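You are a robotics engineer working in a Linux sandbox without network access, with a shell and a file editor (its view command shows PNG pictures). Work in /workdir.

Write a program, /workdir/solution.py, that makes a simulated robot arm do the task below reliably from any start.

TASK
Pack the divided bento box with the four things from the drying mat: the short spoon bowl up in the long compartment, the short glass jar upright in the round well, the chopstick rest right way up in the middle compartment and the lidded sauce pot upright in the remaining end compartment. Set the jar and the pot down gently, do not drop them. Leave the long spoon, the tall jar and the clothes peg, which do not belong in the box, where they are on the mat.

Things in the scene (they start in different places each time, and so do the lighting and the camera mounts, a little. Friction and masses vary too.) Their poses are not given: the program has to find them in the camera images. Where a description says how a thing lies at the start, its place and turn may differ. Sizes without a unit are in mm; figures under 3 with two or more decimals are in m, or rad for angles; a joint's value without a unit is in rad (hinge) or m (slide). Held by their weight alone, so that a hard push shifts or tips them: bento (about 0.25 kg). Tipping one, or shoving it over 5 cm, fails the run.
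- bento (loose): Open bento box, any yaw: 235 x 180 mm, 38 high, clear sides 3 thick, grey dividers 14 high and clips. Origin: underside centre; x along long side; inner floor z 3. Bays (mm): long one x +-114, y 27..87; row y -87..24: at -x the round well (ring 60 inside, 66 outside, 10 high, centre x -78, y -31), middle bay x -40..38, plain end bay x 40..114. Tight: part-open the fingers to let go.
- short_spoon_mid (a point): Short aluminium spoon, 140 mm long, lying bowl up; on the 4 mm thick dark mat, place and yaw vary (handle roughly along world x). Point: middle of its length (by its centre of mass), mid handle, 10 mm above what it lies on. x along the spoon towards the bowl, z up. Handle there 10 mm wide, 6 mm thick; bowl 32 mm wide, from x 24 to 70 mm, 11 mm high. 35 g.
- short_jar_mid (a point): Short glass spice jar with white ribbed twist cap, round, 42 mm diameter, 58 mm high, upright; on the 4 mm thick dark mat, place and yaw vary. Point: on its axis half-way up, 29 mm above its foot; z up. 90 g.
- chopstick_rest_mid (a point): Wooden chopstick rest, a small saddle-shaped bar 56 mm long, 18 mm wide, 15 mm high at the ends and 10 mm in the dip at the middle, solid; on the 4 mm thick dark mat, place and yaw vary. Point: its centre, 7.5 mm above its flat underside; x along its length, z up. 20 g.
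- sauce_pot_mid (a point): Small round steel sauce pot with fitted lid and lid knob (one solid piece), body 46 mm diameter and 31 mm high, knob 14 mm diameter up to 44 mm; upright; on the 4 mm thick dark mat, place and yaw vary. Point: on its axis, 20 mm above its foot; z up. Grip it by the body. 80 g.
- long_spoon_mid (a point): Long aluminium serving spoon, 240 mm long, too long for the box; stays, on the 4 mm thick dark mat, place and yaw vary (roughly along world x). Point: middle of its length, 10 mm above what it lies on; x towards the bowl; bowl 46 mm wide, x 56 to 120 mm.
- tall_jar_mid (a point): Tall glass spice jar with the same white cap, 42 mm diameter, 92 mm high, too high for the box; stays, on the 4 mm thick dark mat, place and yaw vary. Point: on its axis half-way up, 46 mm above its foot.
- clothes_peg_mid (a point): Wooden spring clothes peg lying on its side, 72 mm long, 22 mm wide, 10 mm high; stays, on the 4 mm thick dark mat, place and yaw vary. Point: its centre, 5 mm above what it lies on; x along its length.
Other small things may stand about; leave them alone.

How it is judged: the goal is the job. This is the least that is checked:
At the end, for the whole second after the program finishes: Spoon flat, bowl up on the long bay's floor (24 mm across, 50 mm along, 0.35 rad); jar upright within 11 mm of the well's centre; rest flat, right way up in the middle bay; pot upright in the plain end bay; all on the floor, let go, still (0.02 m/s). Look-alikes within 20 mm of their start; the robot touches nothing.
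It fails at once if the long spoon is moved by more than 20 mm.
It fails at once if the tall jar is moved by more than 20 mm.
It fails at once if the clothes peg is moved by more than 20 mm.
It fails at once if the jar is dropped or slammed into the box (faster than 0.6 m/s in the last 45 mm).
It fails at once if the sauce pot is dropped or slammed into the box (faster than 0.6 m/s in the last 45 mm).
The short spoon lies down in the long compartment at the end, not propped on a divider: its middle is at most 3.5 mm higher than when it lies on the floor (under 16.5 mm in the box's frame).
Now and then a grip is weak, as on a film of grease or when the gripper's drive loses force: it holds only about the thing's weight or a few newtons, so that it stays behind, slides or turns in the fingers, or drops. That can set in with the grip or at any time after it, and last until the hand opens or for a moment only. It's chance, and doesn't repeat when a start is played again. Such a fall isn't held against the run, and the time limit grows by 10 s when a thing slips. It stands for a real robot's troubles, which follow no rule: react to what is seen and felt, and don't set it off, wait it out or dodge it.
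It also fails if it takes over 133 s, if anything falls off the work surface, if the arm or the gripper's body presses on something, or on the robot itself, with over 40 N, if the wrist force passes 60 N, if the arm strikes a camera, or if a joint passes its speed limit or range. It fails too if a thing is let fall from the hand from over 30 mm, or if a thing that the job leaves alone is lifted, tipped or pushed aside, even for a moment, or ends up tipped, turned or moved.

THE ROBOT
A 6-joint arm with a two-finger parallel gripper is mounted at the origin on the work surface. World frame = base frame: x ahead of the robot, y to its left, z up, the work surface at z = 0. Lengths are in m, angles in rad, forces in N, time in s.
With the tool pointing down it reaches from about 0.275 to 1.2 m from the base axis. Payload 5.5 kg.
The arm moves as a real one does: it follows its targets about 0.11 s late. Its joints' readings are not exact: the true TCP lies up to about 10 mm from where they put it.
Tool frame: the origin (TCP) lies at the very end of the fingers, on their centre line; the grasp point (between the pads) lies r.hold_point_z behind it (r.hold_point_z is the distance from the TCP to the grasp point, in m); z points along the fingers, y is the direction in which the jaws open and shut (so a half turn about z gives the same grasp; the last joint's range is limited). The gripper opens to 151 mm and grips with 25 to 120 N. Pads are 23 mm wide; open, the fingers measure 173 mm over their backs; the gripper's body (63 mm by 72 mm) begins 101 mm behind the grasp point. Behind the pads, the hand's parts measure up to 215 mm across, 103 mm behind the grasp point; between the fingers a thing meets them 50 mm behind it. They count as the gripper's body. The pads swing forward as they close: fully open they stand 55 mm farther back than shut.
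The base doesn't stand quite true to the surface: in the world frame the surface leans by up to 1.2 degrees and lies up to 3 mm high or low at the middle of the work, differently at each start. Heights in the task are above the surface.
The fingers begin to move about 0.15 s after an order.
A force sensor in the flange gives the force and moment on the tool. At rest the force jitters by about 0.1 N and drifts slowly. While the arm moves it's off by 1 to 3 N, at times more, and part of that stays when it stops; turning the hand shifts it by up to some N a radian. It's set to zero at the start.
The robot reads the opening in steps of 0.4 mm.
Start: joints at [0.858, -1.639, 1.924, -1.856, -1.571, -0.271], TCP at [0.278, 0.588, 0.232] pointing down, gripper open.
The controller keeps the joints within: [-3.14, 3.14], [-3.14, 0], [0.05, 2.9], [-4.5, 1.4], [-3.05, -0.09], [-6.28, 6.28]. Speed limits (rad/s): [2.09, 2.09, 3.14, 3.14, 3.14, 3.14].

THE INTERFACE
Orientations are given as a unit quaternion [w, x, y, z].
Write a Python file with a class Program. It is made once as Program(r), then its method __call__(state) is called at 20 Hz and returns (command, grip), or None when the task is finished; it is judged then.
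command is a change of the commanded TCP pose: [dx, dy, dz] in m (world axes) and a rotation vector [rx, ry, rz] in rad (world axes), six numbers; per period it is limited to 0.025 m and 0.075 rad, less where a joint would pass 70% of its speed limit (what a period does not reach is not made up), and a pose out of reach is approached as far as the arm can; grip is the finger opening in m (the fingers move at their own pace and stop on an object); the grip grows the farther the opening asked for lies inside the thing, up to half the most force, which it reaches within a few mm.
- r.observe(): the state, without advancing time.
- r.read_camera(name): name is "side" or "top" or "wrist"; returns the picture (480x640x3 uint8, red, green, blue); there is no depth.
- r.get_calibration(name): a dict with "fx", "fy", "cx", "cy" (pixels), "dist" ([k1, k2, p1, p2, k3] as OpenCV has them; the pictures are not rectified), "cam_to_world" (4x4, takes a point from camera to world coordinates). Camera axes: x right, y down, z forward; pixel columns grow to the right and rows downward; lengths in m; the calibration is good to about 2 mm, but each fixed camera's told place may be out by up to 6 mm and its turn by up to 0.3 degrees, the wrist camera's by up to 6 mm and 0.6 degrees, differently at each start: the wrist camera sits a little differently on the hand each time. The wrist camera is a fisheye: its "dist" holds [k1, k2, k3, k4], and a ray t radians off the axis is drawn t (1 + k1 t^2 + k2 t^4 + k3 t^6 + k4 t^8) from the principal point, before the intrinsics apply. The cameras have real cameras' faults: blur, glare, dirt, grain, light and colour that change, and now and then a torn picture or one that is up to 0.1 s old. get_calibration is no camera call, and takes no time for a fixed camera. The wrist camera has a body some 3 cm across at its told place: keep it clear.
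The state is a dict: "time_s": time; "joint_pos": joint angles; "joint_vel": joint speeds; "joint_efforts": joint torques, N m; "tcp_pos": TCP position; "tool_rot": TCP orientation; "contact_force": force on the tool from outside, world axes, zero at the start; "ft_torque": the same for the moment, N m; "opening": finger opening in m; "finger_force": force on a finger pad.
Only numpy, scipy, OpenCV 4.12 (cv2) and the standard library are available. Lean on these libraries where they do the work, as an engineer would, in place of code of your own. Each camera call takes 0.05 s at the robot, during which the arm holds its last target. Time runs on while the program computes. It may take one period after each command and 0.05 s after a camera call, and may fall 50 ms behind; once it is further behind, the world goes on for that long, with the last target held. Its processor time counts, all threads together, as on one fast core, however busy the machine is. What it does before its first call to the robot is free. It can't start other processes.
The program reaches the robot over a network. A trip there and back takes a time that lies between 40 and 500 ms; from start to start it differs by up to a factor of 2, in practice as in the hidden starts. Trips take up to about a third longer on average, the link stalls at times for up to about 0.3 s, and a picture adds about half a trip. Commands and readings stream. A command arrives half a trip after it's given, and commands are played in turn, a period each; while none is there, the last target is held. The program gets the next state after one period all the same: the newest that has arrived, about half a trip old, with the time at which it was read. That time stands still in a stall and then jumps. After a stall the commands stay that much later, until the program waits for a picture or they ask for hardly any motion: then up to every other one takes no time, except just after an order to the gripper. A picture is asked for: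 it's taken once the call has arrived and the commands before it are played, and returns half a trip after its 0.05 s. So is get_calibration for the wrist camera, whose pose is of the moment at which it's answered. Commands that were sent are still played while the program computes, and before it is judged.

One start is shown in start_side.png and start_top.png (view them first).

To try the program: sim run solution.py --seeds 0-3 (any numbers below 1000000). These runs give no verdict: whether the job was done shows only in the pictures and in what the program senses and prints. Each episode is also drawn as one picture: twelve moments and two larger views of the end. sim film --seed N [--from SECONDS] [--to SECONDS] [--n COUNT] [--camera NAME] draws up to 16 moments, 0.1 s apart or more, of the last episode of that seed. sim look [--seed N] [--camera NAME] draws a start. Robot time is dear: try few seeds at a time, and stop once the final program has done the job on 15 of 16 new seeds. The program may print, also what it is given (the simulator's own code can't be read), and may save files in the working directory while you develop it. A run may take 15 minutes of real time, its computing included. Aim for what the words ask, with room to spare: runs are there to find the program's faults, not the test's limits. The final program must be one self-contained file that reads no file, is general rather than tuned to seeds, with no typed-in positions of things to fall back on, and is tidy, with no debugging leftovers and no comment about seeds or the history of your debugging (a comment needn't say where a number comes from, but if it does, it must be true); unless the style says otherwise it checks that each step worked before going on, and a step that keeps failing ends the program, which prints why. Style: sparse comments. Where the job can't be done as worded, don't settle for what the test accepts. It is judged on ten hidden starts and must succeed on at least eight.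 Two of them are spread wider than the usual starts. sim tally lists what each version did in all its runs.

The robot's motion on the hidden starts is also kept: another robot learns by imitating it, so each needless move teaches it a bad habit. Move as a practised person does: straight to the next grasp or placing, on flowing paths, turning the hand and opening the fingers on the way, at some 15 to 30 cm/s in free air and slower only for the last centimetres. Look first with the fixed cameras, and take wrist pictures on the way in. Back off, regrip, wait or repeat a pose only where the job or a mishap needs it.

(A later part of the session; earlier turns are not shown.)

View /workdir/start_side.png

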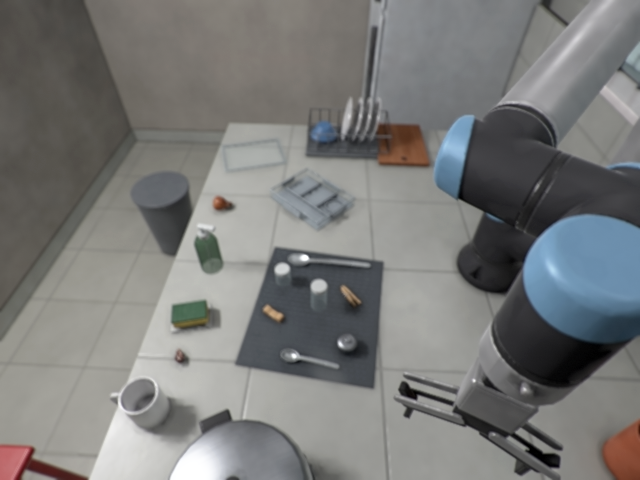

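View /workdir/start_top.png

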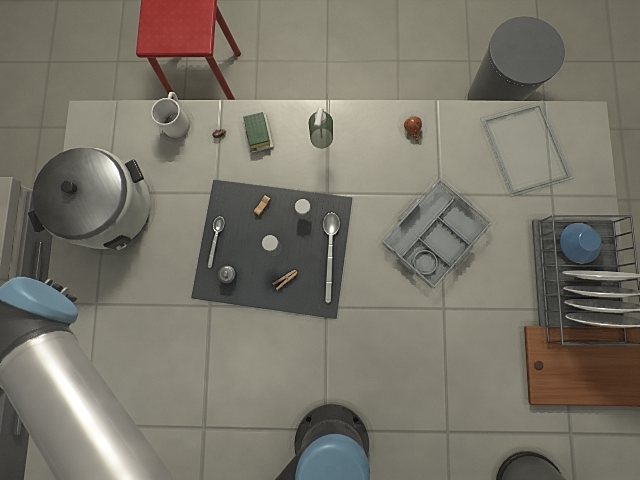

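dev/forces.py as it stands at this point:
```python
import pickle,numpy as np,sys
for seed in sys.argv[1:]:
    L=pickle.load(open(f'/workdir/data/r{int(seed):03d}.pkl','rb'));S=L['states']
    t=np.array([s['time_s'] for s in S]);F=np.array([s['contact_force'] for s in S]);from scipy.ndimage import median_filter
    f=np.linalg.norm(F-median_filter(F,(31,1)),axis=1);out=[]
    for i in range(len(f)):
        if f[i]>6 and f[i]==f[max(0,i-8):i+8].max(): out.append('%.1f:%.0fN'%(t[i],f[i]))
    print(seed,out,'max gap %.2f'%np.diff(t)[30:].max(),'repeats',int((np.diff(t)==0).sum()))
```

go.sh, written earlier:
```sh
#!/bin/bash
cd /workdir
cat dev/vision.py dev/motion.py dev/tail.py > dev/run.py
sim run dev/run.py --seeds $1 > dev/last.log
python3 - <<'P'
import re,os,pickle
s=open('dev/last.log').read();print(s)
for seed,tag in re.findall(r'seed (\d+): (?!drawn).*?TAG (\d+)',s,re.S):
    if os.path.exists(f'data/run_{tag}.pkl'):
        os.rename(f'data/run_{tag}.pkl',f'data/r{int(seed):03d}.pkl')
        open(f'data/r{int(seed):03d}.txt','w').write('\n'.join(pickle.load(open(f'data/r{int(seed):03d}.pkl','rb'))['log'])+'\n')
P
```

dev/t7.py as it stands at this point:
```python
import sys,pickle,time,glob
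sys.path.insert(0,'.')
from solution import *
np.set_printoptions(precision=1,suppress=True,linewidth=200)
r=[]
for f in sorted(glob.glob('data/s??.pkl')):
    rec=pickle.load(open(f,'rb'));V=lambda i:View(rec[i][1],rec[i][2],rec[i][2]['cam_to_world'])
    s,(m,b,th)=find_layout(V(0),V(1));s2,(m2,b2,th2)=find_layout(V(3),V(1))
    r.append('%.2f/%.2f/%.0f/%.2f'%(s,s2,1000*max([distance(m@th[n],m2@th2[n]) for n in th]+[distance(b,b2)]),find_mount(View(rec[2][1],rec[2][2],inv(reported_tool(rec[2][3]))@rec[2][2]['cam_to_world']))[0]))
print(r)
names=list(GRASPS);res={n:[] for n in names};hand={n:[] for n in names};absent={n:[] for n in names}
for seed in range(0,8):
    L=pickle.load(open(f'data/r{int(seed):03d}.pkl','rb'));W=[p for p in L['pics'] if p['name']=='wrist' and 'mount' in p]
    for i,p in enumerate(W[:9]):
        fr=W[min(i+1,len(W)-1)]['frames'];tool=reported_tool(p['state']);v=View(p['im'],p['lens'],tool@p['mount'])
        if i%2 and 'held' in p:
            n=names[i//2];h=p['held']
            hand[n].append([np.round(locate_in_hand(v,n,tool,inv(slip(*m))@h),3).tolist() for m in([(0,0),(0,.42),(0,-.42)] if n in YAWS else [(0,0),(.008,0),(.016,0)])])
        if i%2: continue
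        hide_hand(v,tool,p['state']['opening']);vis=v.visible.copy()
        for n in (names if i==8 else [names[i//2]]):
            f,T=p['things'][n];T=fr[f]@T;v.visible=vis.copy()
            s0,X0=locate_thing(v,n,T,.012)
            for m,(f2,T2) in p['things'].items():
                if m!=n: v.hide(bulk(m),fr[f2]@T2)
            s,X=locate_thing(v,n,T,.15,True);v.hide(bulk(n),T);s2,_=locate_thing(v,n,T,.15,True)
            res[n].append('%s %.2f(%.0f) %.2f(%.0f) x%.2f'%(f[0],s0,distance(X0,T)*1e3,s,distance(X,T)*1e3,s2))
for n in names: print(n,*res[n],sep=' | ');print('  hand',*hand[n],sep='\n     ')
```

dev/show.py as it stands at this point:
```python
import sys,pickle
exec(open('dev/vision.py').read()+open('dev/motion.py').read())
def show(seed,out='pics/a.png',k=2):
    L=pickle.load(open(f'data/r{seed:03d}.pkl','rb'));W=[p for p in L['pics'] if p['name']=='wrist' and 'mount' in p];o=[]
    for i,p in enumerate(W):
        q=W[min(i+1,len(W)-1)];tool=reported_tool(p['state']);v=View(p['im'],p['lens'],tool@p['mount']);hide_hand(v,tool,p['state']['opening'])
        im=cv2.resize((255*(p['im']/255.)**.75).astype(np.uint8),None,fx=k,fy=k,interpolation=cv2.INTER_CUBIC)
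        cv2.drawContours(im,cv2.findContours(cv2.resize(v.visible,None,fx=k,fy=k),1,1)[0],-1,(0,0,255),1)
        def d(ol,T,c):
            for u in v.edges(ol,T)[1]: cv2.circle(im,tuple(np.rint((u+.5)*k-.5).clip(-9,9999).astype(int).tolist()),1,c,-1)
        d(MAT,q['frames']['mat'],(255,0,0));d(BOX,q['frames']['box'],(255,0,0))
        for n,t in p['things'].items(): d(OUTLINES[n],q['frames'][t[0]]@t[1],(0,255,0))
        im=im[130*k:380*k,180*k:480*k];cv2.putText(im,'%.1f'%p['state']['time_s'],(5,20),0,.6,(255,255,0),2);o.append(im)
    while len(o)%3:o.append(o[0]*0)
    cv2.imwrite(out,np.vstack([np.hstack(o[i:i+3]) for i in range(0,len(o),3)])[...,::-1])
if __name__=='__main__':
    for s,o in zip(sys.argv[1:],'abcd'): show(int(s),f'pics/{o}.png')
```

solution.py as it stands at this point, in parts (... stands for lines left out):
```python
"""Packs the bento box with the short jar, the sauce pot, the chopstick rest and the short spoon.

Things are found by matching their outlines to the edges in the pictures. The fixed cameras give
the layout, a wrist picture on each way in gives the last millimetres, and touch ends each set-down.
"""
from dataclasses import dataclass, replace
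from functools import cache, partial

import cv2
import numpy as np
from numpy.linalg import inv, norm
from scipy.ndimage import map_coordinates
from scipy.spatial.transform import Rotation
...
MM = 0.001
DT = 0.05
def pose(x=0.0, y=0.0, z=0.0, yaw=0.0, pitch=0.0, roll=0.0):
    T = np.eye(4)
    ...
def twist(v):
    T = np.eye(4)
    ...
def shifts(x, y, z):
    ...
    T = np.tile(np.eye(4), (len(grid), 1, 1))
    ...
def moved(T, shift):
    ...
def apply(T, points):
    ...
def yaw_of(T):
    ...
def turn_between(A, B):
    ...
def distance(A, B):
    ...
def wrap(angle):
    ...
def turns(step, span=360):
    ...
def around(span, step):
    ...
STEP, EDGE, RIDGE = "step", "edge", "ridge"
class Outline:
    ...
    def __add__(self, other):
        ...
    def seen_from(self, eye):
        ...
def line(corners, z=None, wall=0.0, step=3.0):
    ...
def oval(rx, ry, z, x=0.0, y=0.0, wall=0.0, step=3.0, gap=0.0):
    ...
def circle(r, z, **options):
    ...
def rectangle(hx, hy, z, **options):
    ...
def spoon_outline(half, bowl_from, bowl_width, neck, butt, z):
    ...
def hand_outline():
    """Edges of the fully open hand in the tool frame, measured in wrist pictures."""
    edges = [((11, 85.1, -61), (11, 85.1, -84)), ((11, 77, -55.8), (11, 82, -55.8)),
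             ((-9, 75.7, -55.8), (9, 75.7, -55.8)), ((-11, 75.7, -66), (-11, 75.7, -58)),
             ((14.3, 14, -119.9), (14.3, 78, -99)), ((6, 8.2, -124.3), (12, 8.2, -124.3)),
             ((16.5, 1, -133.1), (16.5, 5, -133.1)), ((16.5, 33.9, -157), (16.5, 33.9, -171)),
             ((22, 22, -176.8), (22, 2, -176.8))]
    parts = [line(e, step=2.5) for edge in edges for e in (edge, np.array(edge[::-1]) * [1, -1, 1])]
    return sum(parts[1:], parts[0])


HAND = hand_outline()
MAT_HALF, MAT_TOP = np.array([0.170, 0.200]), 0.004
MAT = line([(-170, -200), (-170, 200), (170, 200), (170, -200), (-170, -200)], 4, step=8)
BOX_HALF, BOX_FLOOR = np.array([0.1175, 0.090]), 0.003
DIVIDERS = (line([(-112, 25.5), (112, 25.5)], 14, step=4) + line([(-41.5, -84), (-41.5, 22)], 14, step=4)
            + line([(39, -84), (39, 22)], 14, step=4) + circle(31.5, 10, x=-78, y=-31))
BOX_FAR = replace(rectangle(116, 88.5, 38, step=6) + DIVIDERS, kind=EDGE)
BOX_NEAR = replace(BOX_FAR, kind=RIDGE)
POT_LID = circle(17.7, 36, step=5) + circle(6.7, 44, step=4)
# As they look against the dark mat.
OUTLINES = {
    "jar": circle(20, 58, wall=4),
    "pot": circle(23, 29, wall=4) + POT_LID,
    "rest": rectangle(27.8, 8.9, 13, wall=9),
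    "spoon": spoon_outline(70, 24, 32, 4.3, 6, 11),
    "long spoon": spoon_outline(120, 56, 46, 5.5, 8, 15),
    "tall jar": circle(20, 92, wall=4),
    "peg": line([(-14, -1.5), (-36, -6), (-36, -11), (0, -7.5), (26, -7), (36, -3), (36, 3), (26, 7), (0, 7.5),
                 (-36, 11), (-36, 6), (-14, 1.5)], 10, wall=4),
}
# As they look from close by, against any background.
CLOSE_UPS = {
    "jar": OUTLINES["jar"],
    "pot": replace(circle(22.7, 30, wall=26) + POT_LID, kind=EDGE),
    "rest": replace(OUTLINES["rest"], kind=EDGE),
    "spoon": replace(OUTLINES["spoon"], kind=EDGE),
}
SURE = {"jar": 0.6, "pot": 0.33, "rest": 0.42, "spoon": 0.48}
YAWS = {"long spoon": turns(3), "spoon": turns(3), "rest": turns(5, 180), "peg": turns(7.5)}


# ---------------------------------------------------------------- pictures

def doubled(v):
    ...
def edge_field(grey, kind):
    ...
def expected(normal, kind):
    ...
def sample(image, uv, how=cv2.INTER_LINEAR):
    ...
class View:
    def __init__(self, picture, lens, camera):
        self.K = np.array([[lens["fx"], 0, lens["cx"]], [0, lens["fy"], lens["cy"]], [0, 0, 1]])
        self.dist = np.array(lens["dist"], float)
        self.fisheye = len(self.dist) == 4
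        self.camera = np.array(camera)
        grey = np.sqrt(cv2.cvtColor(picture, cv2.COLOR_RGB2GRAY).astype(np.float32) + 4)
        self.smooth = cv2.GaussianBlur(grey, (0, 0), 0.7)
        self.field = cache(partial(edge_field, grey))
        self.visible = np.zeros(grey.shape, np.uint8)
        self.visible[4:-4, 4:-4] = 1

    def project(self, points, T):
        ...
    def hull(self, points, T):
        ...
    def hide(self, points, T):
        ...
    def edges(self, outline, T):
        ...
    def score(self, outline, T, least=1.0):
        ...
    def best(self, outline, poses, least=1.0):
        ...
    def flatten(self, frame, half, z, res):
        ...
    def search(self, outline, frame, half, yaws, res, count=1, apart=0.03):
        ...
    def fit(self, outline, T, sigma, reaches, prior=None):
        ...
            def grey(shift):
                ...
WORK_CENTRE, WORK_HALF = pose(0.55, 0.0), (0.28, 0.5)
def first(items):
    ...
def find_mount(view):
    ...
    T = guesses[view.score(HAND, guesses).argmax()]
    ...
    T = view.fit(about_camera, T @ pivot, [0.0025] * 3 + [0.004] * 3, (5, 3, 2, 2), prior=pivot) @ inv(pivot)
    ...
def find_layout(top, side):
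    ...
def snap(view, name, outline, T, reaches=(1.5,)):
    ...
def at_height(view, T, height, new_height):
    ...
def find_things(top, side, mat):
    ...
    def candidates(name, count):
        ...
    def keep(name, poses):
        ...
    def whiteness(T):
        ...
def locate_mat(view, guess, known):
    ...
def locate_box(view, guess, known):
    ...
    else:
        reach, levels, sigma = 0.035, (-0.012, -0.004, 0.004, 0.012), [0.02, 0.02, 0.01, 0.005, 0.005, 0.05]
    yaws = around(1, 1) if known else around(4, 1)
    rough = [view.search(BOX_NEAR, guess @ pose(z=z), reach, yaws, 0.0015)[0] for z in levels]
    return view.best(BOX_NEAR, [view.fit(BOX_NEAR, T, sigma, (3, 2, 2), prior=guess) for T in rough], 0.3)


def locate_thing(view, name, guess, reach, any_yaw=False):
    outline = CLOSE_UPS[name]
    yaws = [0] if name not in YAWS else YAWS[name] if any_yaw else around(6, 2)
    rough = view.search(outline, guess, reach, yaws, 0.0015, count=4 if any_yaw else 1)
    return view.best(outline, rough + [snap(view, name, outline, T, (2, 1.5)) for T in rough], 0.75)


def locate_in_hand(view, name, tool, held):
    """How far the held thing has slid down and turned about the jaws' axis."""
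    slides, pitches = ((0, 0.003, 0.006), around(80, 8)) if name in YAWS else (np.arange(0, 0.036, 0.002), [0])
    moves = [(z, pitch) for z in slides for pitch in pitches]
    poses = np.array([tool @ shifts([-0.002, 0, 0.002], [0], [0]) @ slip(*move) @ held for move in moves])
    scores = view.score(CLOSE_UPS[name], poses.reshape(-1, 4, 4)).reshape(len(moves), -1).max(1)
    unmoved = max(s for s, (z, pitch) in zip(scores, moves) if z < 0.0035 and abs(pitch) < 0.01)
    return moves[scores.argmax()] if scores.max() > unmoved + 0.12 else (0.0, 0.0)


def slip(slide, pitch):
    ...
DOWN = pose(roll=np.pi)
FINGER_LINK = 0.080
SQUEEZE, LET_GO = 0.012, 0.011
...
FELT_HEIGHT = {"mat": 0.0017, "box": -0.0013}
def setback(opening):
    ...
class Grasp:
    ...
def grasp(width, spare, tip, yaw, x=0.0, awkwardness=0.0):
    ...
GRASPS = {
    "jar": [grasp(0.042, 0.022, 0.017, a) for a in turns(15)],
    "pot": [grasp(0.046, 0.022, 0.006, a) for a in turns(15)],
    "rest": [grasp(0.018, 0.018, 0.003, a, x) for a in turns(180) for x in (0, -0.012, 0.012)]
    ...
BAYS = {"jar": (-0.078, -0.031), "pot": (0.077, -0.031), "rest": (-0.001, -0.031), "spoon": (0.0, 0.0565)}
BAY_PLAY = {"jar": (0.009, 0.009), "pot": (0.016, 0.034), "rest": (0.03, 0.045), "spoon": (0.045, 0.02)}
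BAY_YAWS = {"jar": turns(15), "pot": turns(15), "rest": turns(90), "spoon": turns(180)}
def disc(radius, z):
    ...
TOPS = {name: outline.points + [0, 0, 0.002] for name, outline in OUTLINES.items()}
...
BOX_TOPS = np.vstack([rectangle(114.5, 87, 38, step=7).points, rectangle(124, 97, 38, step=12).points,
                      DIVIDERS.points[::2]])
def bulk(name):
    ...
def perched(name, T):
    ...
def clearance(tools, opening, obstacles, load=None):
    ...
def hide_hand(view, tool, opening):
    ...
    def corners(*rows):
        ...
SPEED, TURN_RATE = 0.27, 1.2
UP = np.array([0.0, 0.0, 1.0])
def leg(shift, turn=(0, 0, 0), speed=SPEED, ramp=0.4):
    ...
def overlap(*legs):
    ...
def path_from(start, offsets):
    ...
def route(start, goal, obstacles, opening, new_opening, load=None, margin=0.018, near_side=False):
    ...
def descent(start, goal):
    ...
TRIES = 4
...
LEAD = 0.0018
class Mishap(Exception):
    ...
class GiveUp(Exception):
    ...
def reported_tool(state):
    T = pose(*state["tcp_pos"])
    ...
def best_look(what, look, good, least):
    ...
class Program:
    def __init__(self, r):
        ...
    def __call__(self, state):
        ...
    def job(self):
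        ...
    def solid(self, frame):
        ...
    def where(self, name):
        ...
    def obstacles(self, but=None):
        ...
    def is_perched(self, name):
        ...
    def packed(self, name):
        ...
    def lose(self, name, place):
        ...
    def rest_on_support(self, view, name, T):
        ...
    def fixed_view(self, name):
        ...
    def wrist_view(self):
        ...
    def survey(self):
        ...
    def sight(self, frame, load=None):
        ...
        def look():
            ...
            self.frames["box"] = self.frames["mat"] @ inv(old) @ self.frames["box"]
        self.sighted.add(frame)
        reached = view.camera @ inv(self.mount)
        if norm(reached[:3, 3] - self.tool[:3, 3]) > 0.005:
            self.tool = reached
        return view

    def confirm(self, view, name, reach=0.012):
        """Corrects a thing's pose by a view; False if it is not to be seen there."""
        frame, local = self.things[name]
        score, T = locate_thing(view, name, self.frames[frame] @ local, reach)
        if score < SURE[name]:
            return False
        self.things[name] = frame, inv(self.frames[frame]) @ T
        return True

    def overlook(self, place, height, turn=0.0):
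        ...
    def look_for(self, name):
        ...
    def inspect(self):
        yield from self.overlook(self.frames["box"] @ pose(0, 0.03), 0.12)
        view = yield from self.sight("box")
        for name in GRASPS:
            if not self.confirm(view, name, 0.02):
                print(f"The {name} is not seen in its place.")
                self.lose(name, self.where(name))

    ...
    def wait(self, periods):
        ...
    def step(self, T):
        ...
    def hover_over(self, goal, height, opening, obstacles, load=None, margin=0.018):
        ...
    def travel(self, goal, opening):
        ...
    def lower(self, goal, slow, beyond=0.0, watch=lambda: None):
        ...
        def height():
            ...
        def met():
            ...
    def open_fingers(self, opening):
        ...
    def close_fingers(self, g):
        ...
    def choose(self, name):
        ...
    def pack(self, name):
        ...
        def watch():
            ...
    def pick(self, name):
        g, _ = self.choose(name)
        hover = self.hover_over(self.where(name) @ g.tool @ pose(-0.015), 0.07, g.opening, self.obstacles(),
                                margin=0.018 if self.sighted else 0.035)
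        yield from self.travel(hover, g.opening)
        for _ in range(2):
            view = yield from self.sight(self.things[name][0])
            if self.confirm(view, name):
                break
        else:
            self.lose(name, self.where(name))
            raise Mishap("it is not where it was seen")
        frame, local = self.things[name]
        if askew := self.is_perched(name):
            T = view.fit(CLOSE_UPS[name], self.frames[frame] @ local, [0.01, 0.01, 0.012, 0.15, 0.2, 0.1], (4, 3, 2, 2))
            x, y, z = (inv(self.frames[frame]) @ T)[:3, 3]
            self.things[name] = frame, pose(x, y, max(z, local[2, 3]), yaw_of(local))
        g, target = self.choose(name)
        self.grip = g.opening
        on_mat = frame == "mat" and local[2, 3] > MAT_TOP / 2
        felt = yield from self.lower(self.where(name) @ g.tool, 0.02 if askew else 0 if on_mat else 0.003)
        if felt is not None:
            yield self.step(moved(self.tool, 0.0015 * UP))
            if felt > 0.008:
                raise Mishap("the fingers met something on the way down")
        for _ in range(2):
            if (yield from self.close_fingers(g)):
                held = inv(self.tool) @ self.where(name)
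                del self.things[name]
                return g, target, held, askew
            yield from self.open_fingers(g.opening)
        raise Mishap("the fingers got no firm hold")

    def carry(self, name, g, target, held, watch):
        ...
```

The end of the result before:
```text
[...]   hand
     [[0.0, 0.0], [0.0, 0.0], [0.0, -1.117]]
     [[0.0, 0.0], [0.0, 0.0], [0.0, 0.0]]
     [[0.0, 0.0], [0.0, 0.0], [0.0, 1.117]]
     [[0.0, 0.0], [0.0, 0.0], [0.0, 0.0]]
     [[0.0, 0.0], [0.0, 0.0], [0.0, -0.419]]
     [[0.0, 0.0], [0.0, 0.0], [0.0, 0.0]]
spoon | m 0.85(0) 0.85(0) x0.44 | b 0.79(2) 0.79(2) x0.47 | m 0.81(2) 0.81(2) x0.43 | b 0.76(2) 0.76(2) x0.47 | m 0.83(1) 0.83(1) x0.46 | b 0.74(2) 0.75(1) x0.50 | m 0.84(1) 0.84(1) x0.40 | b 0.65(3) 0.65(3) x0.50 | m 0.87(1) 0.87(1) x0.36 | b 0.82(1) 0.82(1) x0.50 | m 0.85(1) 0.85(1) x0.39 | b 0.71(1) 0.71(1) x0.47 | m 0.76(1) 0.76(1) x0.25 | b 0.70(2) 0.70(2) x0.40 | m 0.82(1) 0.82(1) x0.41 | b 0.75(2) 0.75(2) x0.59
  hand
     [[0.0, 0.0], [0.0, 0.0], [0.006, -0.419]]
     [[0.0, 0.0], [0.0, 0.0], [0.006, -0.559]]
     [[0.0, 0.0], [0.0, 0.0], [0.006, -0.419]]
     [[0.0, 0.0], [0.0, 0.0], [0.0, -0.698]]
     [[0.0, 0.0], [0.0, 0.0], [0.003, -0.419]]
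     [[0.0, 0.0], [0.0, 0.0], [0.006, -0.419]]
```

```bash
cd /workdir; python3 - <<'E'
s=open('solution.py').read()
def rep(a,b,n=1):
    global s
    assert s.count(a)==n,(a,s.count(a)); s=s.replace(a,b)
rep("from dataclasses import","from copy import copy\nfrom dataclasses import")
rep('''        grey = np.sqrt(cv2.cvtColor(picture, cv2.COLOR_RGB2GRAY).astype(np.float32) + 4)
        self.smooth = cv2.GaussianBlur(grey, (0, 0), 0.7)
        self.field = cache(partial(edge_field, grey))
        self.visible = np.zeros(grey.shape, np.uint8)
        self.visible[4:-4, 4:-4] = 1
''','''        self.picture = picture.astype(np.float32) + 4
        self.set_grey(np.sqrt(cv2.cvtColor(self.picture, cv2.COLOR_RGB2GRAY)))
        self.visible = np.zeros(picture.shape[:2], np.uint8)
        self.visible[4:-4, 4:-4] = 1

    def set_grey(self, grey):
        self.smooth = cv2.GaussianBlur(grey, (0, 0), 0.7)
        self.field = cache(partial(edge_field, grey))

    def of_wood(self):
        """The same view with warm colours bright."""
        view = copy(self)
        view.set_grey(np.sqrt(self.picture[..., 0]) - np.sqrt(self.picture[..., 2]))
        return view
''')
rep('''    "rest": replace(OUTLINES["rest"], kind=EDGE),''','''    "rest": OUTLINES["rest"],''')
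rep('SURE = {"jar": 0.6, "pot": 0.33, "rest": 0.42, "spoon": 0.48}','SURE = {"jar": 0.64, "pot": 0.36, "rest": 0.58, "spoon": 0.6}')
rep('''    outline = CLOSE_UPS[name]
    yaws =''','''    view, outline = view.of_wood() if name == "rest" else view, CLOSE_UPS[name]
    yaws =''')
rep("if score < SURE[name]:\n            return False","if score < SURE[name] - 0.12:\n            return False")
a=s.index("    slides, pitches =");b=s.index("def slip(")
s=s[:a]+'''    view = view.of_wood() if name == "rest" else view
    slides = np.arange(0, {"jar": 0.037, "pot": 0.025}.get(name, 0.007), 0.002)
    moves = [(z, pitch) for z in slides for pitch in (around(80, 8) if name == "spoon" else [0])]
    play = tool @ shifts([-0.002, -0.001, 0, 0.001, 0.002], [0], [0])
    poses = np.array([play @ slip(*move) @ held for move in moves])
    scores = view.score(CLOSE_UPS[name], poses.reshape(-1, 4, 4)).reshape(len(moves), -1).max(1)
    unmoved = max(s for s, (z, pitch) in zip(scores, moves) if z < 0.003 and abs(pitch) < 0.01)
    return moves[scores.argmax()] if scores.max() > unmoved + (0.1 if name == "spoon" else 0.04) else (0.0, 0.0)


'''+s[b:]
rep('''            T = view.fit(CLOSE_UPS[name], self.frames[frame] @ local,''','''            view = view.of_wood() if name == "rest" else view
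            T = view.fit(CLOSE_UPS[name], self.frames[frame] @ local,''')
s=s.replace('''    view, outline = view.of_wood() if name == "rest" else view, CLOSE_UPS[name]''','''    view, outline = close_up(view, name)''')
s=s.replace('''    view = view.of_wood() if name == "rest" else view
    slides''','''    view, outline = close_up(view, name)
    slides''').replace("view.score(CLOSE_UPS[name], poses","view.score(outline, poses")
s=s.replace('''            view = view.of_wood() if name == "rest" else view
            T = view.fit(CLOSE_UPS[name], self''','''            view, outline = close_up(view, name)
            T = view.fit(outline, self''')
rep("def locate_thing(",'''def close_up(view, name):
    return view.of_wood() if name == "rest" else view, CLOSE_UPS[name]


def locate_thing(''')
open('solution.py','w').write(s)
E
sed -i "s/^print(r)/print(r)/; s/    r.append('%.2f\/%.2f/    [print(f,n,(inv(m@th[n])@m2@th2[n])[:2,3]*1e3) for n in th if distance(m@th[n],m2@th2[n])>.003]; distance(b,b2)>.003 and print(f,'box',(inv(b)@b2)[:2,3]*1e3)\n&/" dev/t7.py; python3 dev/t7.py
```

```text
data/s05.pkl box [ 6.5 -0.3]
['0.63/0.63/0/0.83', '0.67/0.67/0/0.86', '0.67/0.67/1/0.80', '0.67/0.67/1/0.83', '0.67/0.67/0/0.82', '0.67/0.67/6/0.87', '0.62/0.61/0/0.77', '0.67/0.67/0/0.89', '0.66/0.66/0/0.86', '0.63/0.63/2/0.84', '0.67/0.68/0/0.82', '0.66/0.65/3/0.80', '0.67/0.67/1/0.85', '0.66/0.66/0/0.82', '0.62/0.60/1/0.84', '0.67/0.67/0/0.86', '0.59/0.61/0/0.82', '0.67/0.67/0/0.78', '0.67/0.67/0/0.80', '0.67/0.67/0/0.86']
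jar | m 0.92(1) 0.92(1) x0.31 | b 0.91(1) 0.91(1) x0.47 | m 0.94(3) 0.94(3) x0.27 | b 0.86(1) 0.86(1) x0.39 | m 0.97(0) 0.97(0) x0.25 | b 0.93(0) 0.93(0) x0.52 | m 0.97(0) 0.97(0) x0.32 | b 0.05(13) 0.50(152) x0.50 | m 0.92(2) 0.92(2) x0.32 | b 0.88(1) 0.89(1) x0.44 | m 0.97(0) 0.97(0) x0.23 | b 0.94(1) 0.94(1) x0.49 | m 0.87(0) 0.87(0) x0.31 | b 0.86(2) 0.86(2) x0.30 | m 0.97(0) 0.97(0) x0.41 | b 0.96(2) 0.96(2) x0.52
  hand
     [[0.0, 0.0], [0.006, 0.0], [0.014, 0.0]]
     [[0.0, 0.0], [0.01, 0.0], [0.018, 0.0]]
     [[0.0, 0.0], [0.01, 0.0], [0.018, 0.0]]
     [[0.0, 0.0], [0.01, 0.0], [0.018, 0.0]]
     [[0.0, 0.0], [0.01, 0.0], [0.018, 0.0]]
     [[0.0, 0.0], [0.01, 0.0], [0.018, 0.0]]
pot | m 0.54(1) 0.54(1) x0.24 | b 0.52(2) 0.52(1) x0.31 | m 0.60(1) 0.60(1) x0.16 | b 0.49(9) 0.49(9) x0.27 | m 0.51(1) 0.53(1) x0.27 | b 0.60(3) 0.60(3) x0.35 | m 0.51(3) 0.51(3) x0.29 | b 0.66(4) 0.66(4) x0.25 | m 0.71(1) 0.71(1) x0.18 | b 0.55(2) 0.56(1) x0.26 | m 0.50(1) 0.50(1) x0.30 | b 0.66(2) 0.66(2) x0.25 | m 0.39(1) 0.39(1) x0.16 | b 0.34(1) 0.34(1) x0.20 | m 0.61(1) 0.61(1) x0.29 | b 0.61(3) 0.61(3) x0.34
  hand
     [[0.0, 0.0], [0.01, 0.0], [0.018, 0.0]]
     [[0.0, 0.0], [0.006, 0.0], [0.014, 0.0]]
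     [[0.0, 0.0], [0.006, 0.0], [0.014, 0.0]]
     [[0.0, 0.0], [0.01, 0.0], [0.018, 0.0]]
     [[0.0, 0.0], [0.006, 0.0], [0.014, 0.0]]
     [[0.0, 0.0], [0.008, 0.0], [0.016, 0.0]]
rest | m 0.94(1) 0.94(1) x0.24 | b 0.95(1) 0.95(1) x0.41 | m 0.93(1) 0.93(1) x0.51 | b 0.94(2) 0.94(2) x0.25 | m 0.95(1) 0.95(1) x0.40 | b 0.95(1) 0.95(1) x0.41 | m 0.94(1) 0.94(1) x0.45 | b 0.94(1) 0.94(1) x0.33 | m 0.95(3) 0.95(3) x0.28 | b 0.95(2) 0.95(2) x0.31 | m 0.93(1) 0.93(1) x0.39 | b 0.94(0) 0.94(0) x0.28 | m 0.85(1) 0.85(1) x0.20 | b 0.80(0) 0.80(0) x0.24 | m 0.96(1) 0.96(1) x0.42 | b 0.95(3) 0.95(3) x0.34
  hand
     [[0.0, 0.0], [0.0, 0.0], [0.006, 0.0]]
     [[0.0, 0.0], [0.0, 0.0], [0.0, 0.0]]
     [[0.0, 0.0], [0.0, 0.0], [0.0, 0.0]]
     [[0.0, 0.0], [0.0, 0.0], [0.0, 0.0]]
     [[0.0, 0.0], [0.0, 0.0], [0.0, 0.0]]
     [[0.0, 0.0], [0.0, 0.0], [0.0, 0.0]]
spoon | m 0.85(0) 0.85(0) x0.44 | b 0.79(2) 0.79(2) x0.47 | m 0.81(2) 0.81(2) x0.43 | b 0.76(2) 0.76(2) x0.47 | m 0.83(1) 0.83(1) x0.46 | b 0.74(2) 0.75(1) x0.50 | m 0.84(1) 0.84(1) x0.40 | b 0.65(3) 0.65(3) x0.50 | m 0.87(1) 0.87(1) x0.36 | b 0.82(1) 0.82(1) x0.50 | m 0.85(1) 0.85(1) x0.40 | b 0.71(1) 0.71(1) x0.47 | m 0.76(1) 0.76(1) x0.25 | b 0.70(2) 0.70(2) x0.40 | m 0.82(1) 0.82(1) x0.41 | b 0.75(2) 0.75(2) x0.59
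  hand
     [[0.0, 0.0], [0.0, 0.0], [0.006, -0.419]]
     [[0.0, 0.0], [0.0, 0.0], [0.006, -0.559]]
     [[0.0, 0.0], [0.0, 0.0], [0.006, -0.559]]
     [[0.0, 0.0], [0.0, 0.0], [0.0, -0.698]]
     [[0.0, 0.0], [0.0, 0.0], [0.002, -0.419]]
     [[0.0, 0.0], [0.0, 0.0], [0.004, -0.419]]
```

```bash
cd /workdir; sed -i 's/def confirm(self, view, name, reach=0.012)/def confirm(self, view, name, reach=0.018)/; s/self.confirm(view, name, 0.02)/self.confirm(view, name)/' solution.py
sed -i 's/def confirm(self, view, name, reach=0.018)/def confirm(self, view, name)/; s/self.frames\[frame\] @ local, reach)/self.frames[frame] @ local, 0.018)/' solution.py
dev/go.sh 9-11; cat data/r009.txt; python3 dev/forces.py 9 10 11; grep -hE "lower|choose|thing|hand" data/r010.txt data/r011.txt
```

```text
seed 9: ran (43.38 s, 1.07 s of it while the program computed)
  peaks (forces smoothed over 0.04 s; joint_speed as a share of its limit): {'wrist_N': 16.96, 'joint_speed': 0.52}
  printed:
    TAG 51172
    All four things are seen in their places.
seed 10: ran (44.14 s, 1.36 s of it while the program computed)
  peaks (forces smoothed over 0.04 s; joint_speed as a share of its limit): {'wrist_N': 18.25, 'joint_speed': 0.35}
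  printed:
    TAG 18880
    All four things are seen in their places.
seed 11: ran (47.09 s, 1.09 s of it while the program computed)
  peaks (forces smoothed over 0.04 s; joint_speed as a share of its limit): {'wrist_N': 22.31, 'joint_speed': 0.45}
  printed:
    TAG 60413
    All four things are seen in their places.
seed 9 drawn, picture: /workdir/pics/film_32_9.png
seed 10 drawn, picture: /workdir/pics/film_32_10.png
seed 11 drawn, picture: /workdir/pics/film_32_11.png
3 run

0.00 find_mount 0.845
0.00 find_layout 0.633
0.00 choose jar 0.042 0.000 room 40.385 11.751
4.86 locate_mat 0.893 [ 1.6 -1.6  6.4] [-0.0018  0.0099]
4.86 locate_thing jar 0.961 [-0.5  0.3]
4.86 choose jar 0.042 0.000 room 40.957 11.751
6.03 lower slow 0.000 felt None
6.43 closed True 40.635 45.305
8.33 locate_box 0.735 [-1.3  5.4  6.6] [-0.003   0.0111]
8.33 locate_in_hand jar 0.006 0.000
12.54 lower slow 0.019 felt -8.836
12.84 choose pot 0.046 0.000 room 54.039 12.138
15.59 locate_mat 0.932 [-1.5 -1.7  0.5] [0.0032 0.0131]
15.59 locate_thing pot 0.561 [-0.6 -0.2]
15.59 choose pot 0.046 0.000 room 53.899 12.138
16.72 lower slow 0.000 felt None
17.17 closed True 43.344 61.360
20.22 locate_box 0.509 [-0.9  3.4  0.1] [-0.0033  0.0112]
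20.22 locate_in_hand pot 0.000 0.000
21.88 lower slow 0.004 felt -0.332
22.18 choose rest 0.056 0.000 room 12.842 9.183
24.93 locate_mat 0.975 [ 0.8  1.6 -1.2] [-0.0008  0.0095]
24.93 locate_thing rest 0.942 [-1.3  0.7]
24.93 choose rest 0.056 0.000 room 13.827 9.183
26.11 lower slow 0.000 felt None
26.56 closed True 53.019 62.215
29.26 locate_box 0.617 [ 0.5 -3.  -0.5] [-0.0038  0.0116]
29.26 locate_in_hand rest 0.000 0.000
31.13 lower slow 0.004 felt -1.342
31.43 choose spoon 0.010 0.000 room 67.570 7.071
33.33 locate_mat 0.917 [1.9 1.5 0.4] [-0.0013  0.0111]
33.33 locate_thing spoon 0.831 [0.  0.2]
33.33 choose spoon 0.010 0.000 room 67.584 7.071
34.45 lower slow 0.000 felt None
34.95 closed True 5.418 45.287
36.80 locate_box 0.589 [-0.2  1.   1.1] [-0.0034  0.0107]
36.80 locate_in_hand spoon 0.000 0.000
40.38 lower slow 0.019 felt -1.952
41.83 locate_box 0.655 [ 0.6 -1.5 -0.7] [-0.0037  0.0111]
41.83 locate_thing jar 0.705 [-1.1  2.3]
41.83 locate_thing pot 0.647 [-0.3  3.4]
41.83 locate_thing rest 0.950 [-0.5  1.6]
41.83 locate_thing spoon 0.689 [0.9 2.9]
9 ['6.5:7N', '12.6:15N', '17.2:8N', '21.9:12N', '26.6:9N', '31.2:18N', '35.0:8N', '40.4:18N'] max gap 0.28 repeats 3
10 ['5.3:7N', '11.4:19N', '16.0:9N', '20.6:19N', '24.5:15N', '29.8:21N', '34.7:9N', '41.2:18N'] max gap 0.26 repeats 1
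11 ['5.5:16N', '9.4:15N', '13.2:22N', '16.8:18N', '21.4:23N', '27.4:14N', '32.3:14N', '37.3:14N', '41.6:18N', '44.1:24N'] max gap 0.28 repeats 1
0.00 choose jar 0.042 0.000 room 54.362 11.751
3.62 locate_thing jar 0.953 [-0.3 -0.5]
3.62 choose jar 0.042 0.000 room 53.819 11.751
4.87 lower slow 0.000 felt None
7.32 locate_in_hand jar 0.010 0.000
11.32 lower slow 0.019 felt -5.376
11.62 choose pot 0.046 0.000 room 51.048 12.411
14.28 locate_thing pot 0.598 [-1.  -1.2]
14.28 choose pot 0.046 0.000 room 50.315 12.411
15.46 lower slow 0.000 felt None
18.76 locate_in_hand pot 0.000 0.000
20.50 lower slow 0.004 felt -0.055
20.80 choose rest 0.018 0.000 room 19.865 22.566
22.85 locate_thing rest 0.957 [-0.7 -1.3]
22.85 choose rest 0.018 0.000 room 21.050 22.566
23.98 lower slow 0.000 felt None
26.33 locate_in_hand rest 0.000 0.000
29.77 lower slow 0.019 felt -0.702
30.07 choose spoon 0.010 0.000 room 83.331 7.071
32.88 locate_thing spoon 0.866 [ 0.1 -0.6]
32.88 choose spoon 0.010 0.000 room 82.994 7.071
34.12 lower slow 0.000 felt None
37.77 locate_in_hand spoon 0.000 0.000
41.16 lower slow 0.019 felt -0.408
42.61 locate_thing jar 0.925 [ 2.6 -1.3]
42.61 locate_thing pot 0.505 [4.1 0.1]
42.61 locate_thing rest 0.954 [ 0.9 -1. ]
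42.61 locate_thing spoon 0.798 [2.1 0.1]
0.00 choose jar 0.042 0.000 room 26.001 11.751
3.94 locate_thing jar 0.930 [-0.3 -1.5]
3.94 choose jar 0.042 0.000 room 33.231 11.751
5.16 lower slow 0.000 felt None
7.71 locate_in_hand jar 0.000 0.000
9.38 lower slow 0.004 felt 0.835
9.68 choose pot 0.046 0.000 room 16.070 12.138
11.68 locate_thing pot 0.626 [-0.2 -1.3]
11.68 choose pot 0.046 0.000 room 14.798 12.138
12.79 lower slow 0.000 felt None
15.34 locate_in_hand pot 0.000 0.000
16.81 lower slow 0.004 felt 1.444
17.11 choose rest 0.018 0.000 room 81.081 8.536
19.86 locate_thing rest 0.935 [-0.1 -1.3]
19.86 choose rest 0.018 0.000 room 81.219 22.566
20.98 lower slow 0.000 felt None
23.98 locate_in_hand rest 0.000 0.000
27.44 lower slow 0.019 felt -2.839
27.69 choose spoon 0.010 0.000 room 63.220 7.071
30.64 locate_thing spoon 0.819 [0. 0.]
30.64 choose spoon 0.010 0.000 room 63.220 7.071
31.81 lower slow 0.000 felt None
35.86 locate_in_hand spoon 0.000 0.000
37.27 lower slow 0.004 felt 2.297
38.73 locate_thing jar 0.528 [-11.5 -14.8]
38.73 locate_thing pot 0.567 [-0.9 -0.8]
38.73 locate_thing rest 0.936 [ 0.3 -1.5]
38.73 locate_thing spoon 0.805 [ 0.6 -1.4]
38.73 choose jar 0.042 0.000 room 9.957 11.751
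39.66 locate_thing jar 0.586 [12.8 15.2]
39.66 choose jar 0.042 0.000 room 11.610 11.751
41.19 lower slow 0.003 felt None
42.44 locate_in_hand jar 0.000 0.000
44.11 lower slow 0.004 felt -0.240
45.56 locate_thing jar 0.573 [0.2 0.3]
45.56 locate_thing pot 0.573 [ 0.1 -0.2]
45.56 locate_thing rest 0.937 [0. 0.]
45.56 locate_thing spoon 0.792 [-0.   0.1]
```

```bash
cd /workdir; cat > dev/show.py <<'E'
import sys,pickle
sys.path.insert(0,'.')
from solution import *
def load(seed):
    L=pickle.load(open(f'data/r{seed:03d}.pkl','rb'));return L,[p for p in L['pics'] if p['name']=='wrist' and 'mount' in p]
def tile(L,W,i,k=2,draw=True):
    p=W[i];q=W[i+1] if i+1<len(W) else L['end'];tool=reported_tool(p['state']);v=View(p['im'],p['lens'],tool@p['mount'])
    im=cv2.resize((255*(p['im']/255.)**.75).astype(np.uint8),None,fx=k,fy=k,interpolation=cv2.INTER_CUBIC)
    def d(ol,T,c):
        for u in v.edges(ol,T)[1][::2]: cv2.circle(im,tuple(np.rint((u+.5)*k-.5).clip(-9,9999).astype(int).tolist()),1,c,-1)
    d(MAT,q['frames']['mat'],(255,0,0));d(BOX_FAR,q['frames']['box'],(255,0,0))
    for n,t in {**p['things'],**q['things']}.items(): d(OUTLINES[n],q['frames'][t[0]]@t[1],(0,255,0))
    im=im[90*k:340*k,180*k:480*k].copy();cv2.putText(im,'%.1f'%p['state']['time_s'],(5,20),0,.6,(255,255,0),2);return im
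if __name__=='__main__':
    o=[]
    for a in sys.argv[1:]:
        s,_,ix=a.partition(':');L,W=load(int(s))
        for i in ([int(x)%len(W) for x in ix.split(',')] if ix else range(len(W))):
            o.append(tile(L,W,i));cv2.putText(o[-1],s,(540,20),0,.6,(255,255,0),2)
    while len(o)%3:o.append(o[0]*0)
    cv2.imwrite('pics/a.png',np.vstack([np.hstack(o[i:i+3]) for i in range(0,len(o),3)])[...,::-1])
E
python3 dev/show.py 9:1,8 10:1,8 11:1,8,9,10,11; grep -E "box|closed" data/r010.txt data/r011.txt
```

View /workdir/pics/a.png

```text
data/r010.txt:5.27 closed True 40.635 44.877
data/r010.txt:7.32 locate_box 0.729 [ 9.  -3.8  5.6] [ 0.0036 -0.012 ]
data/r010.txt:15.91 closed True 43.344 61.058
data/r010.txt:18.76 locate_box 0.781 [-3.  -3.3 -0.2] [ 0.0032 -0.0118]
data/r010.txt:24.43 closed True 14.319 44.581
data/r010.txt:26.33 locate_box 0.738 [0.5 2.7 0.4] [ 0.0044 -0.0122]
data/r010.txt:34.62 closed True 5.418 45.561
data/r010.txt:37.77 locate_box 0.639 [ 0.5 -0.9 -0.8] [ 0.0044 -0.0122]
data/r010.txt:42.61 locate_box 0.797 [-1.   0.6  0. ] [ 0.0041 -0.0118]
data/r011.txt:5.55 closed True 40.635 45.374
data/r011.txt:7.71 locate_box 0.846 [ -6.6 -12.6   4.3] [-0.0234  0.0081]
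data/r011.txt:13.19 closed True 43.731 50.672
data/r011.txt:15.34 locate_box 0.740 [-2.3 -0.4  1.7] [-0.0235  0.0082]
data/r011.txt:21.43 closed True 13.545 50.462
data/r011.txt:23.98 locate_box 0.792 [ 1.9  0.3 -0.8] [-0.0232  0.0088]
data/r011.txt:32.31 closed True 4.644 49.789
data/r011.txt:35.86 locate_box 0.665 [-0.6 -0.9 -1.3] [-0.0228  0.0085]
data/r011.txt:38.73 locate_box 0.749 [0.6 1.3 0.2] [-0.0233  0.0082]
data/r011.txt:39.66 locate_box 0.742 [ 0.3  0.6 -0.3] [-0.0235  0.0093]
data/r011.txt:41.59 closed True 40.248 58.876
data/r011.txt:42.44 locate_box 0.837 [0.1 0.  0.6] [-0.0233  0.0094]
data/r011.txt:45.56 locate_box 0.752 [-0.5 -1.3 -0.4] [-0.0232  0.0092]
```

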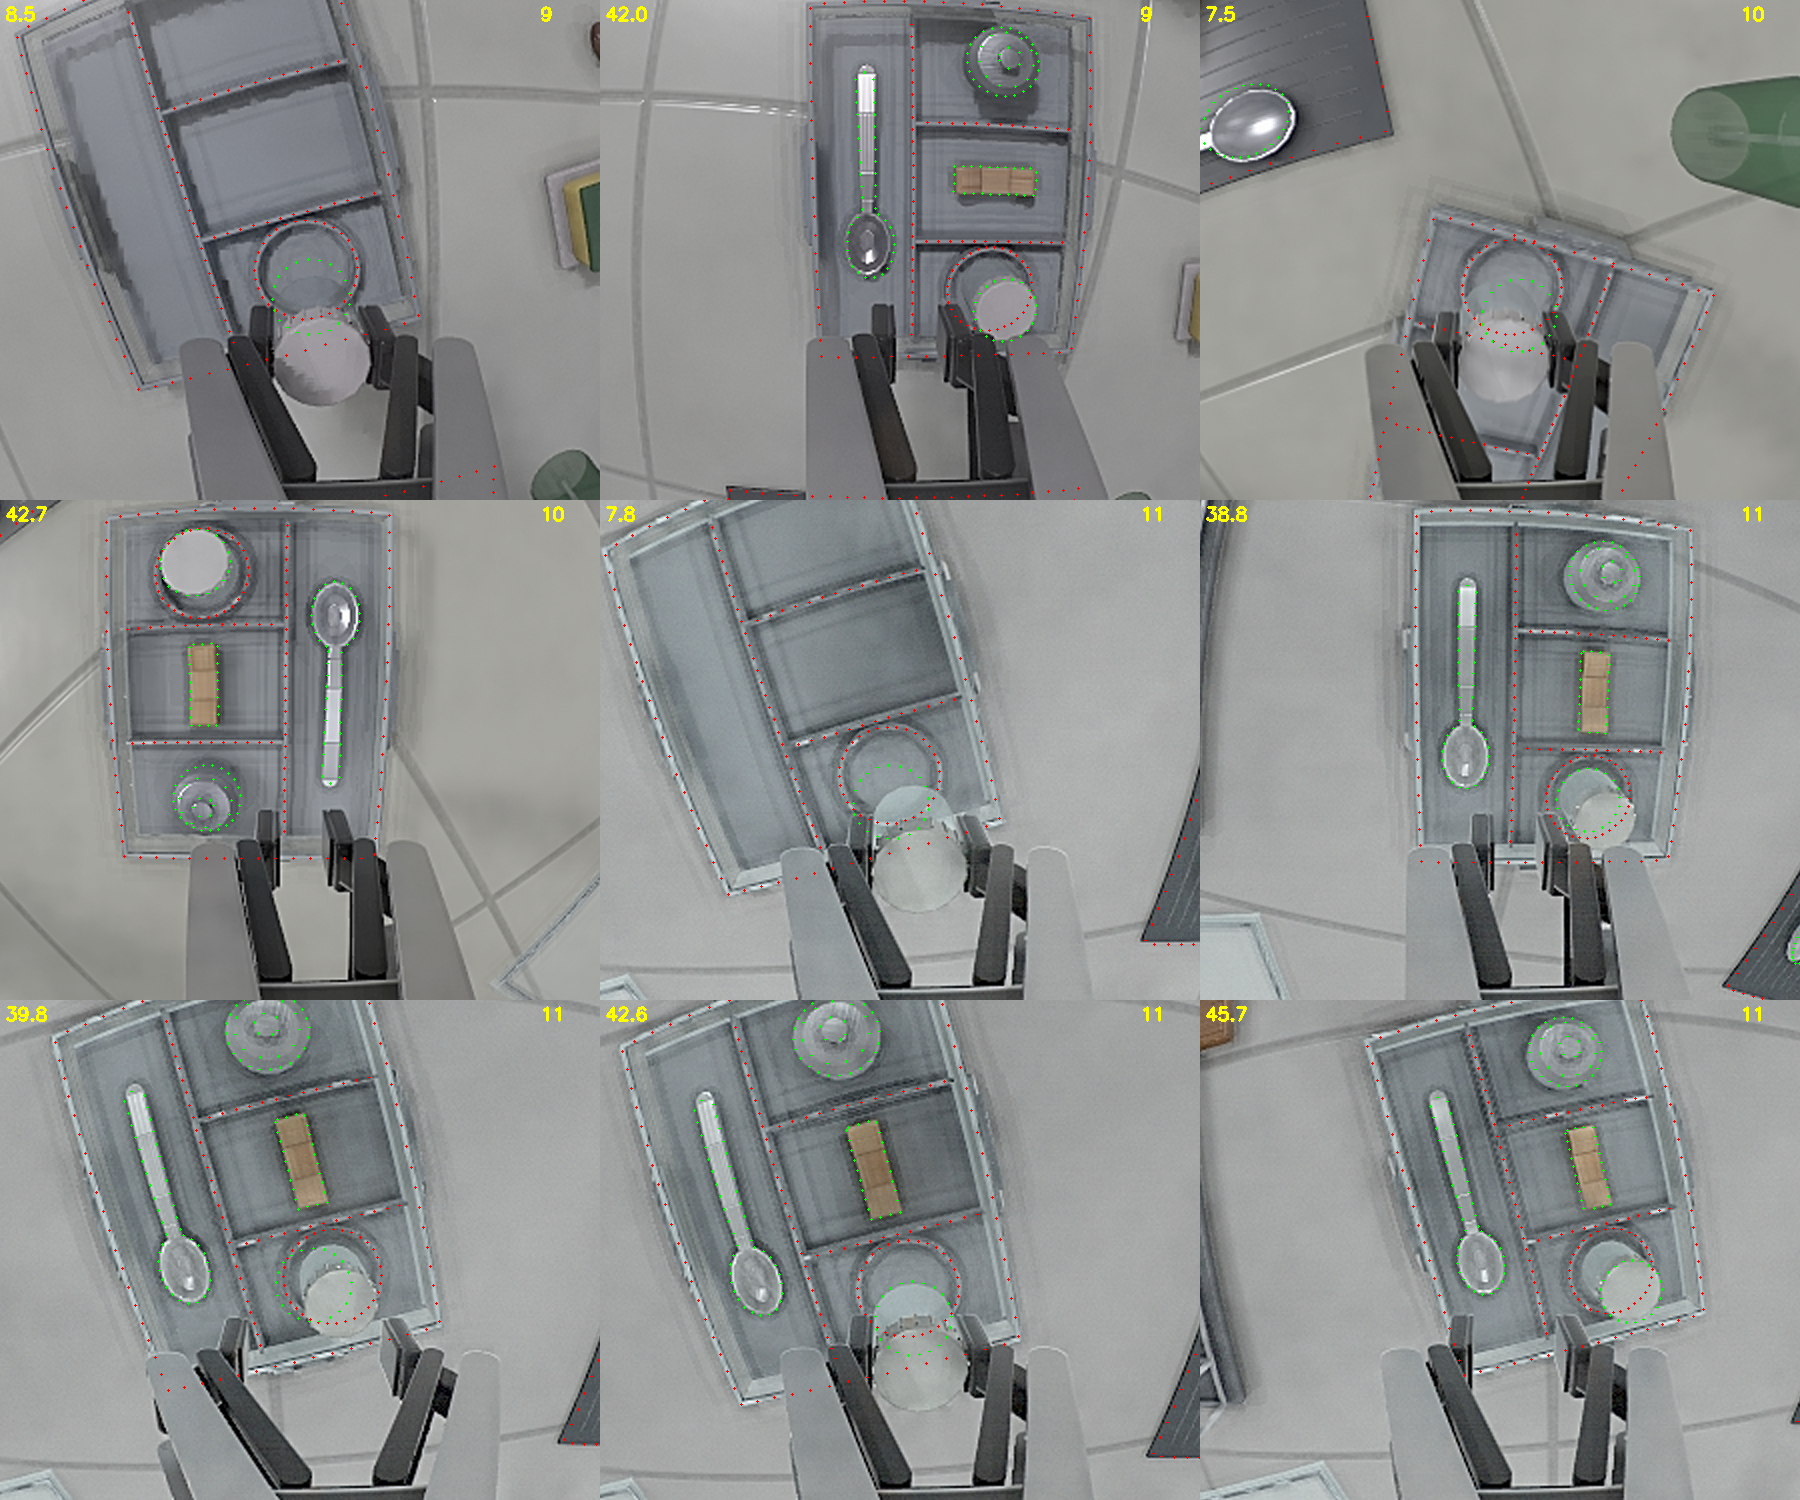

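```bash
cd /workdir; cat > dev/t8.py <<'E'
import sys
sys.path.insert(0,'dev')
from show import *
import solution as S
V=[];H=[]
for seed in list(range(8))+[9,10,11]:
    L,W=load(seed)
    for i,p in enumerate(W[:9]):
        fr=W[i+1]['frames'] if i+1<len(W) else p['frames'];tool=reported_tool(p['state']);v=View(p['im'],p['lens'],tool@p['mount'])
        if i==1:
            if 'held' in p:H.append((seed,v,tool,p['held']))
            continue
        hide_hand(v,tool,p['state']['opening']);f,T=p['things']['jar'];T=fr[f]@T
        if sample(v.visible,v.project(OUTLINES['jar'].points,T),0).mean()>.75 and distance(T,v.camera)<.17 and (i%2==0): V.append((seed,v,T))
E_=lambda o:replace(o,kind=EDGE)
for nm,o in dict(step=OUTLINES['jar'],edge=E_(circle(19.5,58)),edgefoot=E_(circle(19.5,58)+circle(20.3,57,wall=56,step=5)),stepfoot=circle(19.7,58)+circle(20.3,57,wall=56,step=5),
   edge3=E_(circle(19.5,58)+circle(20.3,57,wall=56,step=5)+circle(20.7,56,wall=9,step=6))).items():
    S.CLOSE_UPS['jar']=o;r=[]
    for seed,v,T in V:
        G=T@shifts(np.arange(-24,25,1)*MM,np.arange(-24,25,1)*MM,[0]);s=v.score(o,G,.75);d=norm((G-T)[:,:2,3],axis=1)
        vis=v.visible.copy();v.hide(bulk('jar'),T);x=locate_thing(v,'jar',T,.15,True)[0];v.visible=vis
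        r.append((s[d<.005].max(),s[d>.009].max(),x))
    r=np.array(r);print(nm,'true',np.sort(r[:,0])[:4].round(2),r[:,0].mean().round(2),'margin',np.sort(r[:,0]-r[:,1])[:4].round(2),'false',np.sort(r[:,2])[-4:].round(2))
    print('   ',[(s,[int(round(locate_in_hand(v,'jar',t,inv(slip(z,0))@h)[0]*1e3)) for z in(0,.01)]) for s,v,t,h in H])
L,W=load(10)
print([(round(s['time_s'],2),round(s['opening']*1e3,1),round(s['finger_force'])) for s in L['states'] if 5.2<s['time_s']<8][::2])
E
python3 dev/t8.py
```

```text
step true [0.86 0.86 0.88 0.88] 0.93 margin [0.29 0.3  0.3  0.32] false [0.68 0.85 0.86 0.88]
    [(2, [0, 8]), (3, [0, 12]), (4, [0, 12]), (5, [0, 12]), (6, [0, 12]), (7, [0, 12]), (9, [6, 16]), (10, [10, 20]), (11, [0, 10])]
edge true [0.52 0.69 0.69 0.7 ] 0.76 margin [0.13 0.22 0.24 0.3 ] false [0.62 0.62 0.64 0.7 ]
    [(2, [0, 10]), (3, [0, 10]), (4, [0, 12]), (5, [0, 10]), (6, [0, 10]), (7, [0, 8]), (9, [0, 12]), (10, [8, 18]), (11, [0, 14])]
edgefoot true [0.56 0.68 0.68 0.69] 0.74 margin [0.19 0.25 0.27 0.29] false [0.57 0.58 0.6  0.67]
    [(2, [0, 12]), (3, [0, 10]), (4, [0, 12]), (5, [0, 10]), (6, [0, 12]), (7, [0, 10]), (9, [0, 12]), (10, [10, 20]), (11, [0, 14])]
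stepfoot true [0.69 0.77 0.77 0.84] 0.89 margin [0.26 0.31 0.42 0.43] false [0.59 0.61 0.64 0.65]
    [(2, [0, 14]), (3, [0, 10]), (4, [0, 12]), (5, [0, 10]), (6, [0, 12]), (7, [0, 12]), (9, [12, 22]), (10, [12, 22]), (11, [0, 16])]
edge3 true [0.56 0.63 0.65 0.65] 0.72 margin [0.18 0.22 0.24 0.25] false [0.54 0.54 0.63 0.66]
    [(2, [0, 12]), (3, [0, 10]), (4, [0, 12]), (5, [0, 12]), (6, [0, 12]), (7, [0, 10]), (9, [0, 12]), (10, [10, 20]), (11, [0, 14])]
[(5.22, 43.0, 1), (5.32, 39.9, 60), (5.42, 39.9, 61), (5.52, 39.9, 61), (5.62, 39.9, 61), (5.72, 39.9, 61), (5.82, 39.9, 61), (5.92, 39.9, 61), (6.02, 39.9, 61), (6.12, 39.9, 61), (6.22, 39.9, 61), (6.32, 39.9, 61), (6.42, 39.9, 61), (6.52, 39.9, 61), (6.62, 39.9, 61), (6.72, 39.9, 61), (6.82, 39.9, 61), (6.92, 39.9, 61), (7.02, 39.9, 61), (7.12, 39.9, 61), (7.22, 41.8, 6), (7.32, 39.9, 63), (7.62, 39.9, 63), (7.72, 39.9, 63), (7.83, 39.9, 63), (7.92, 39.9, 63)]
```

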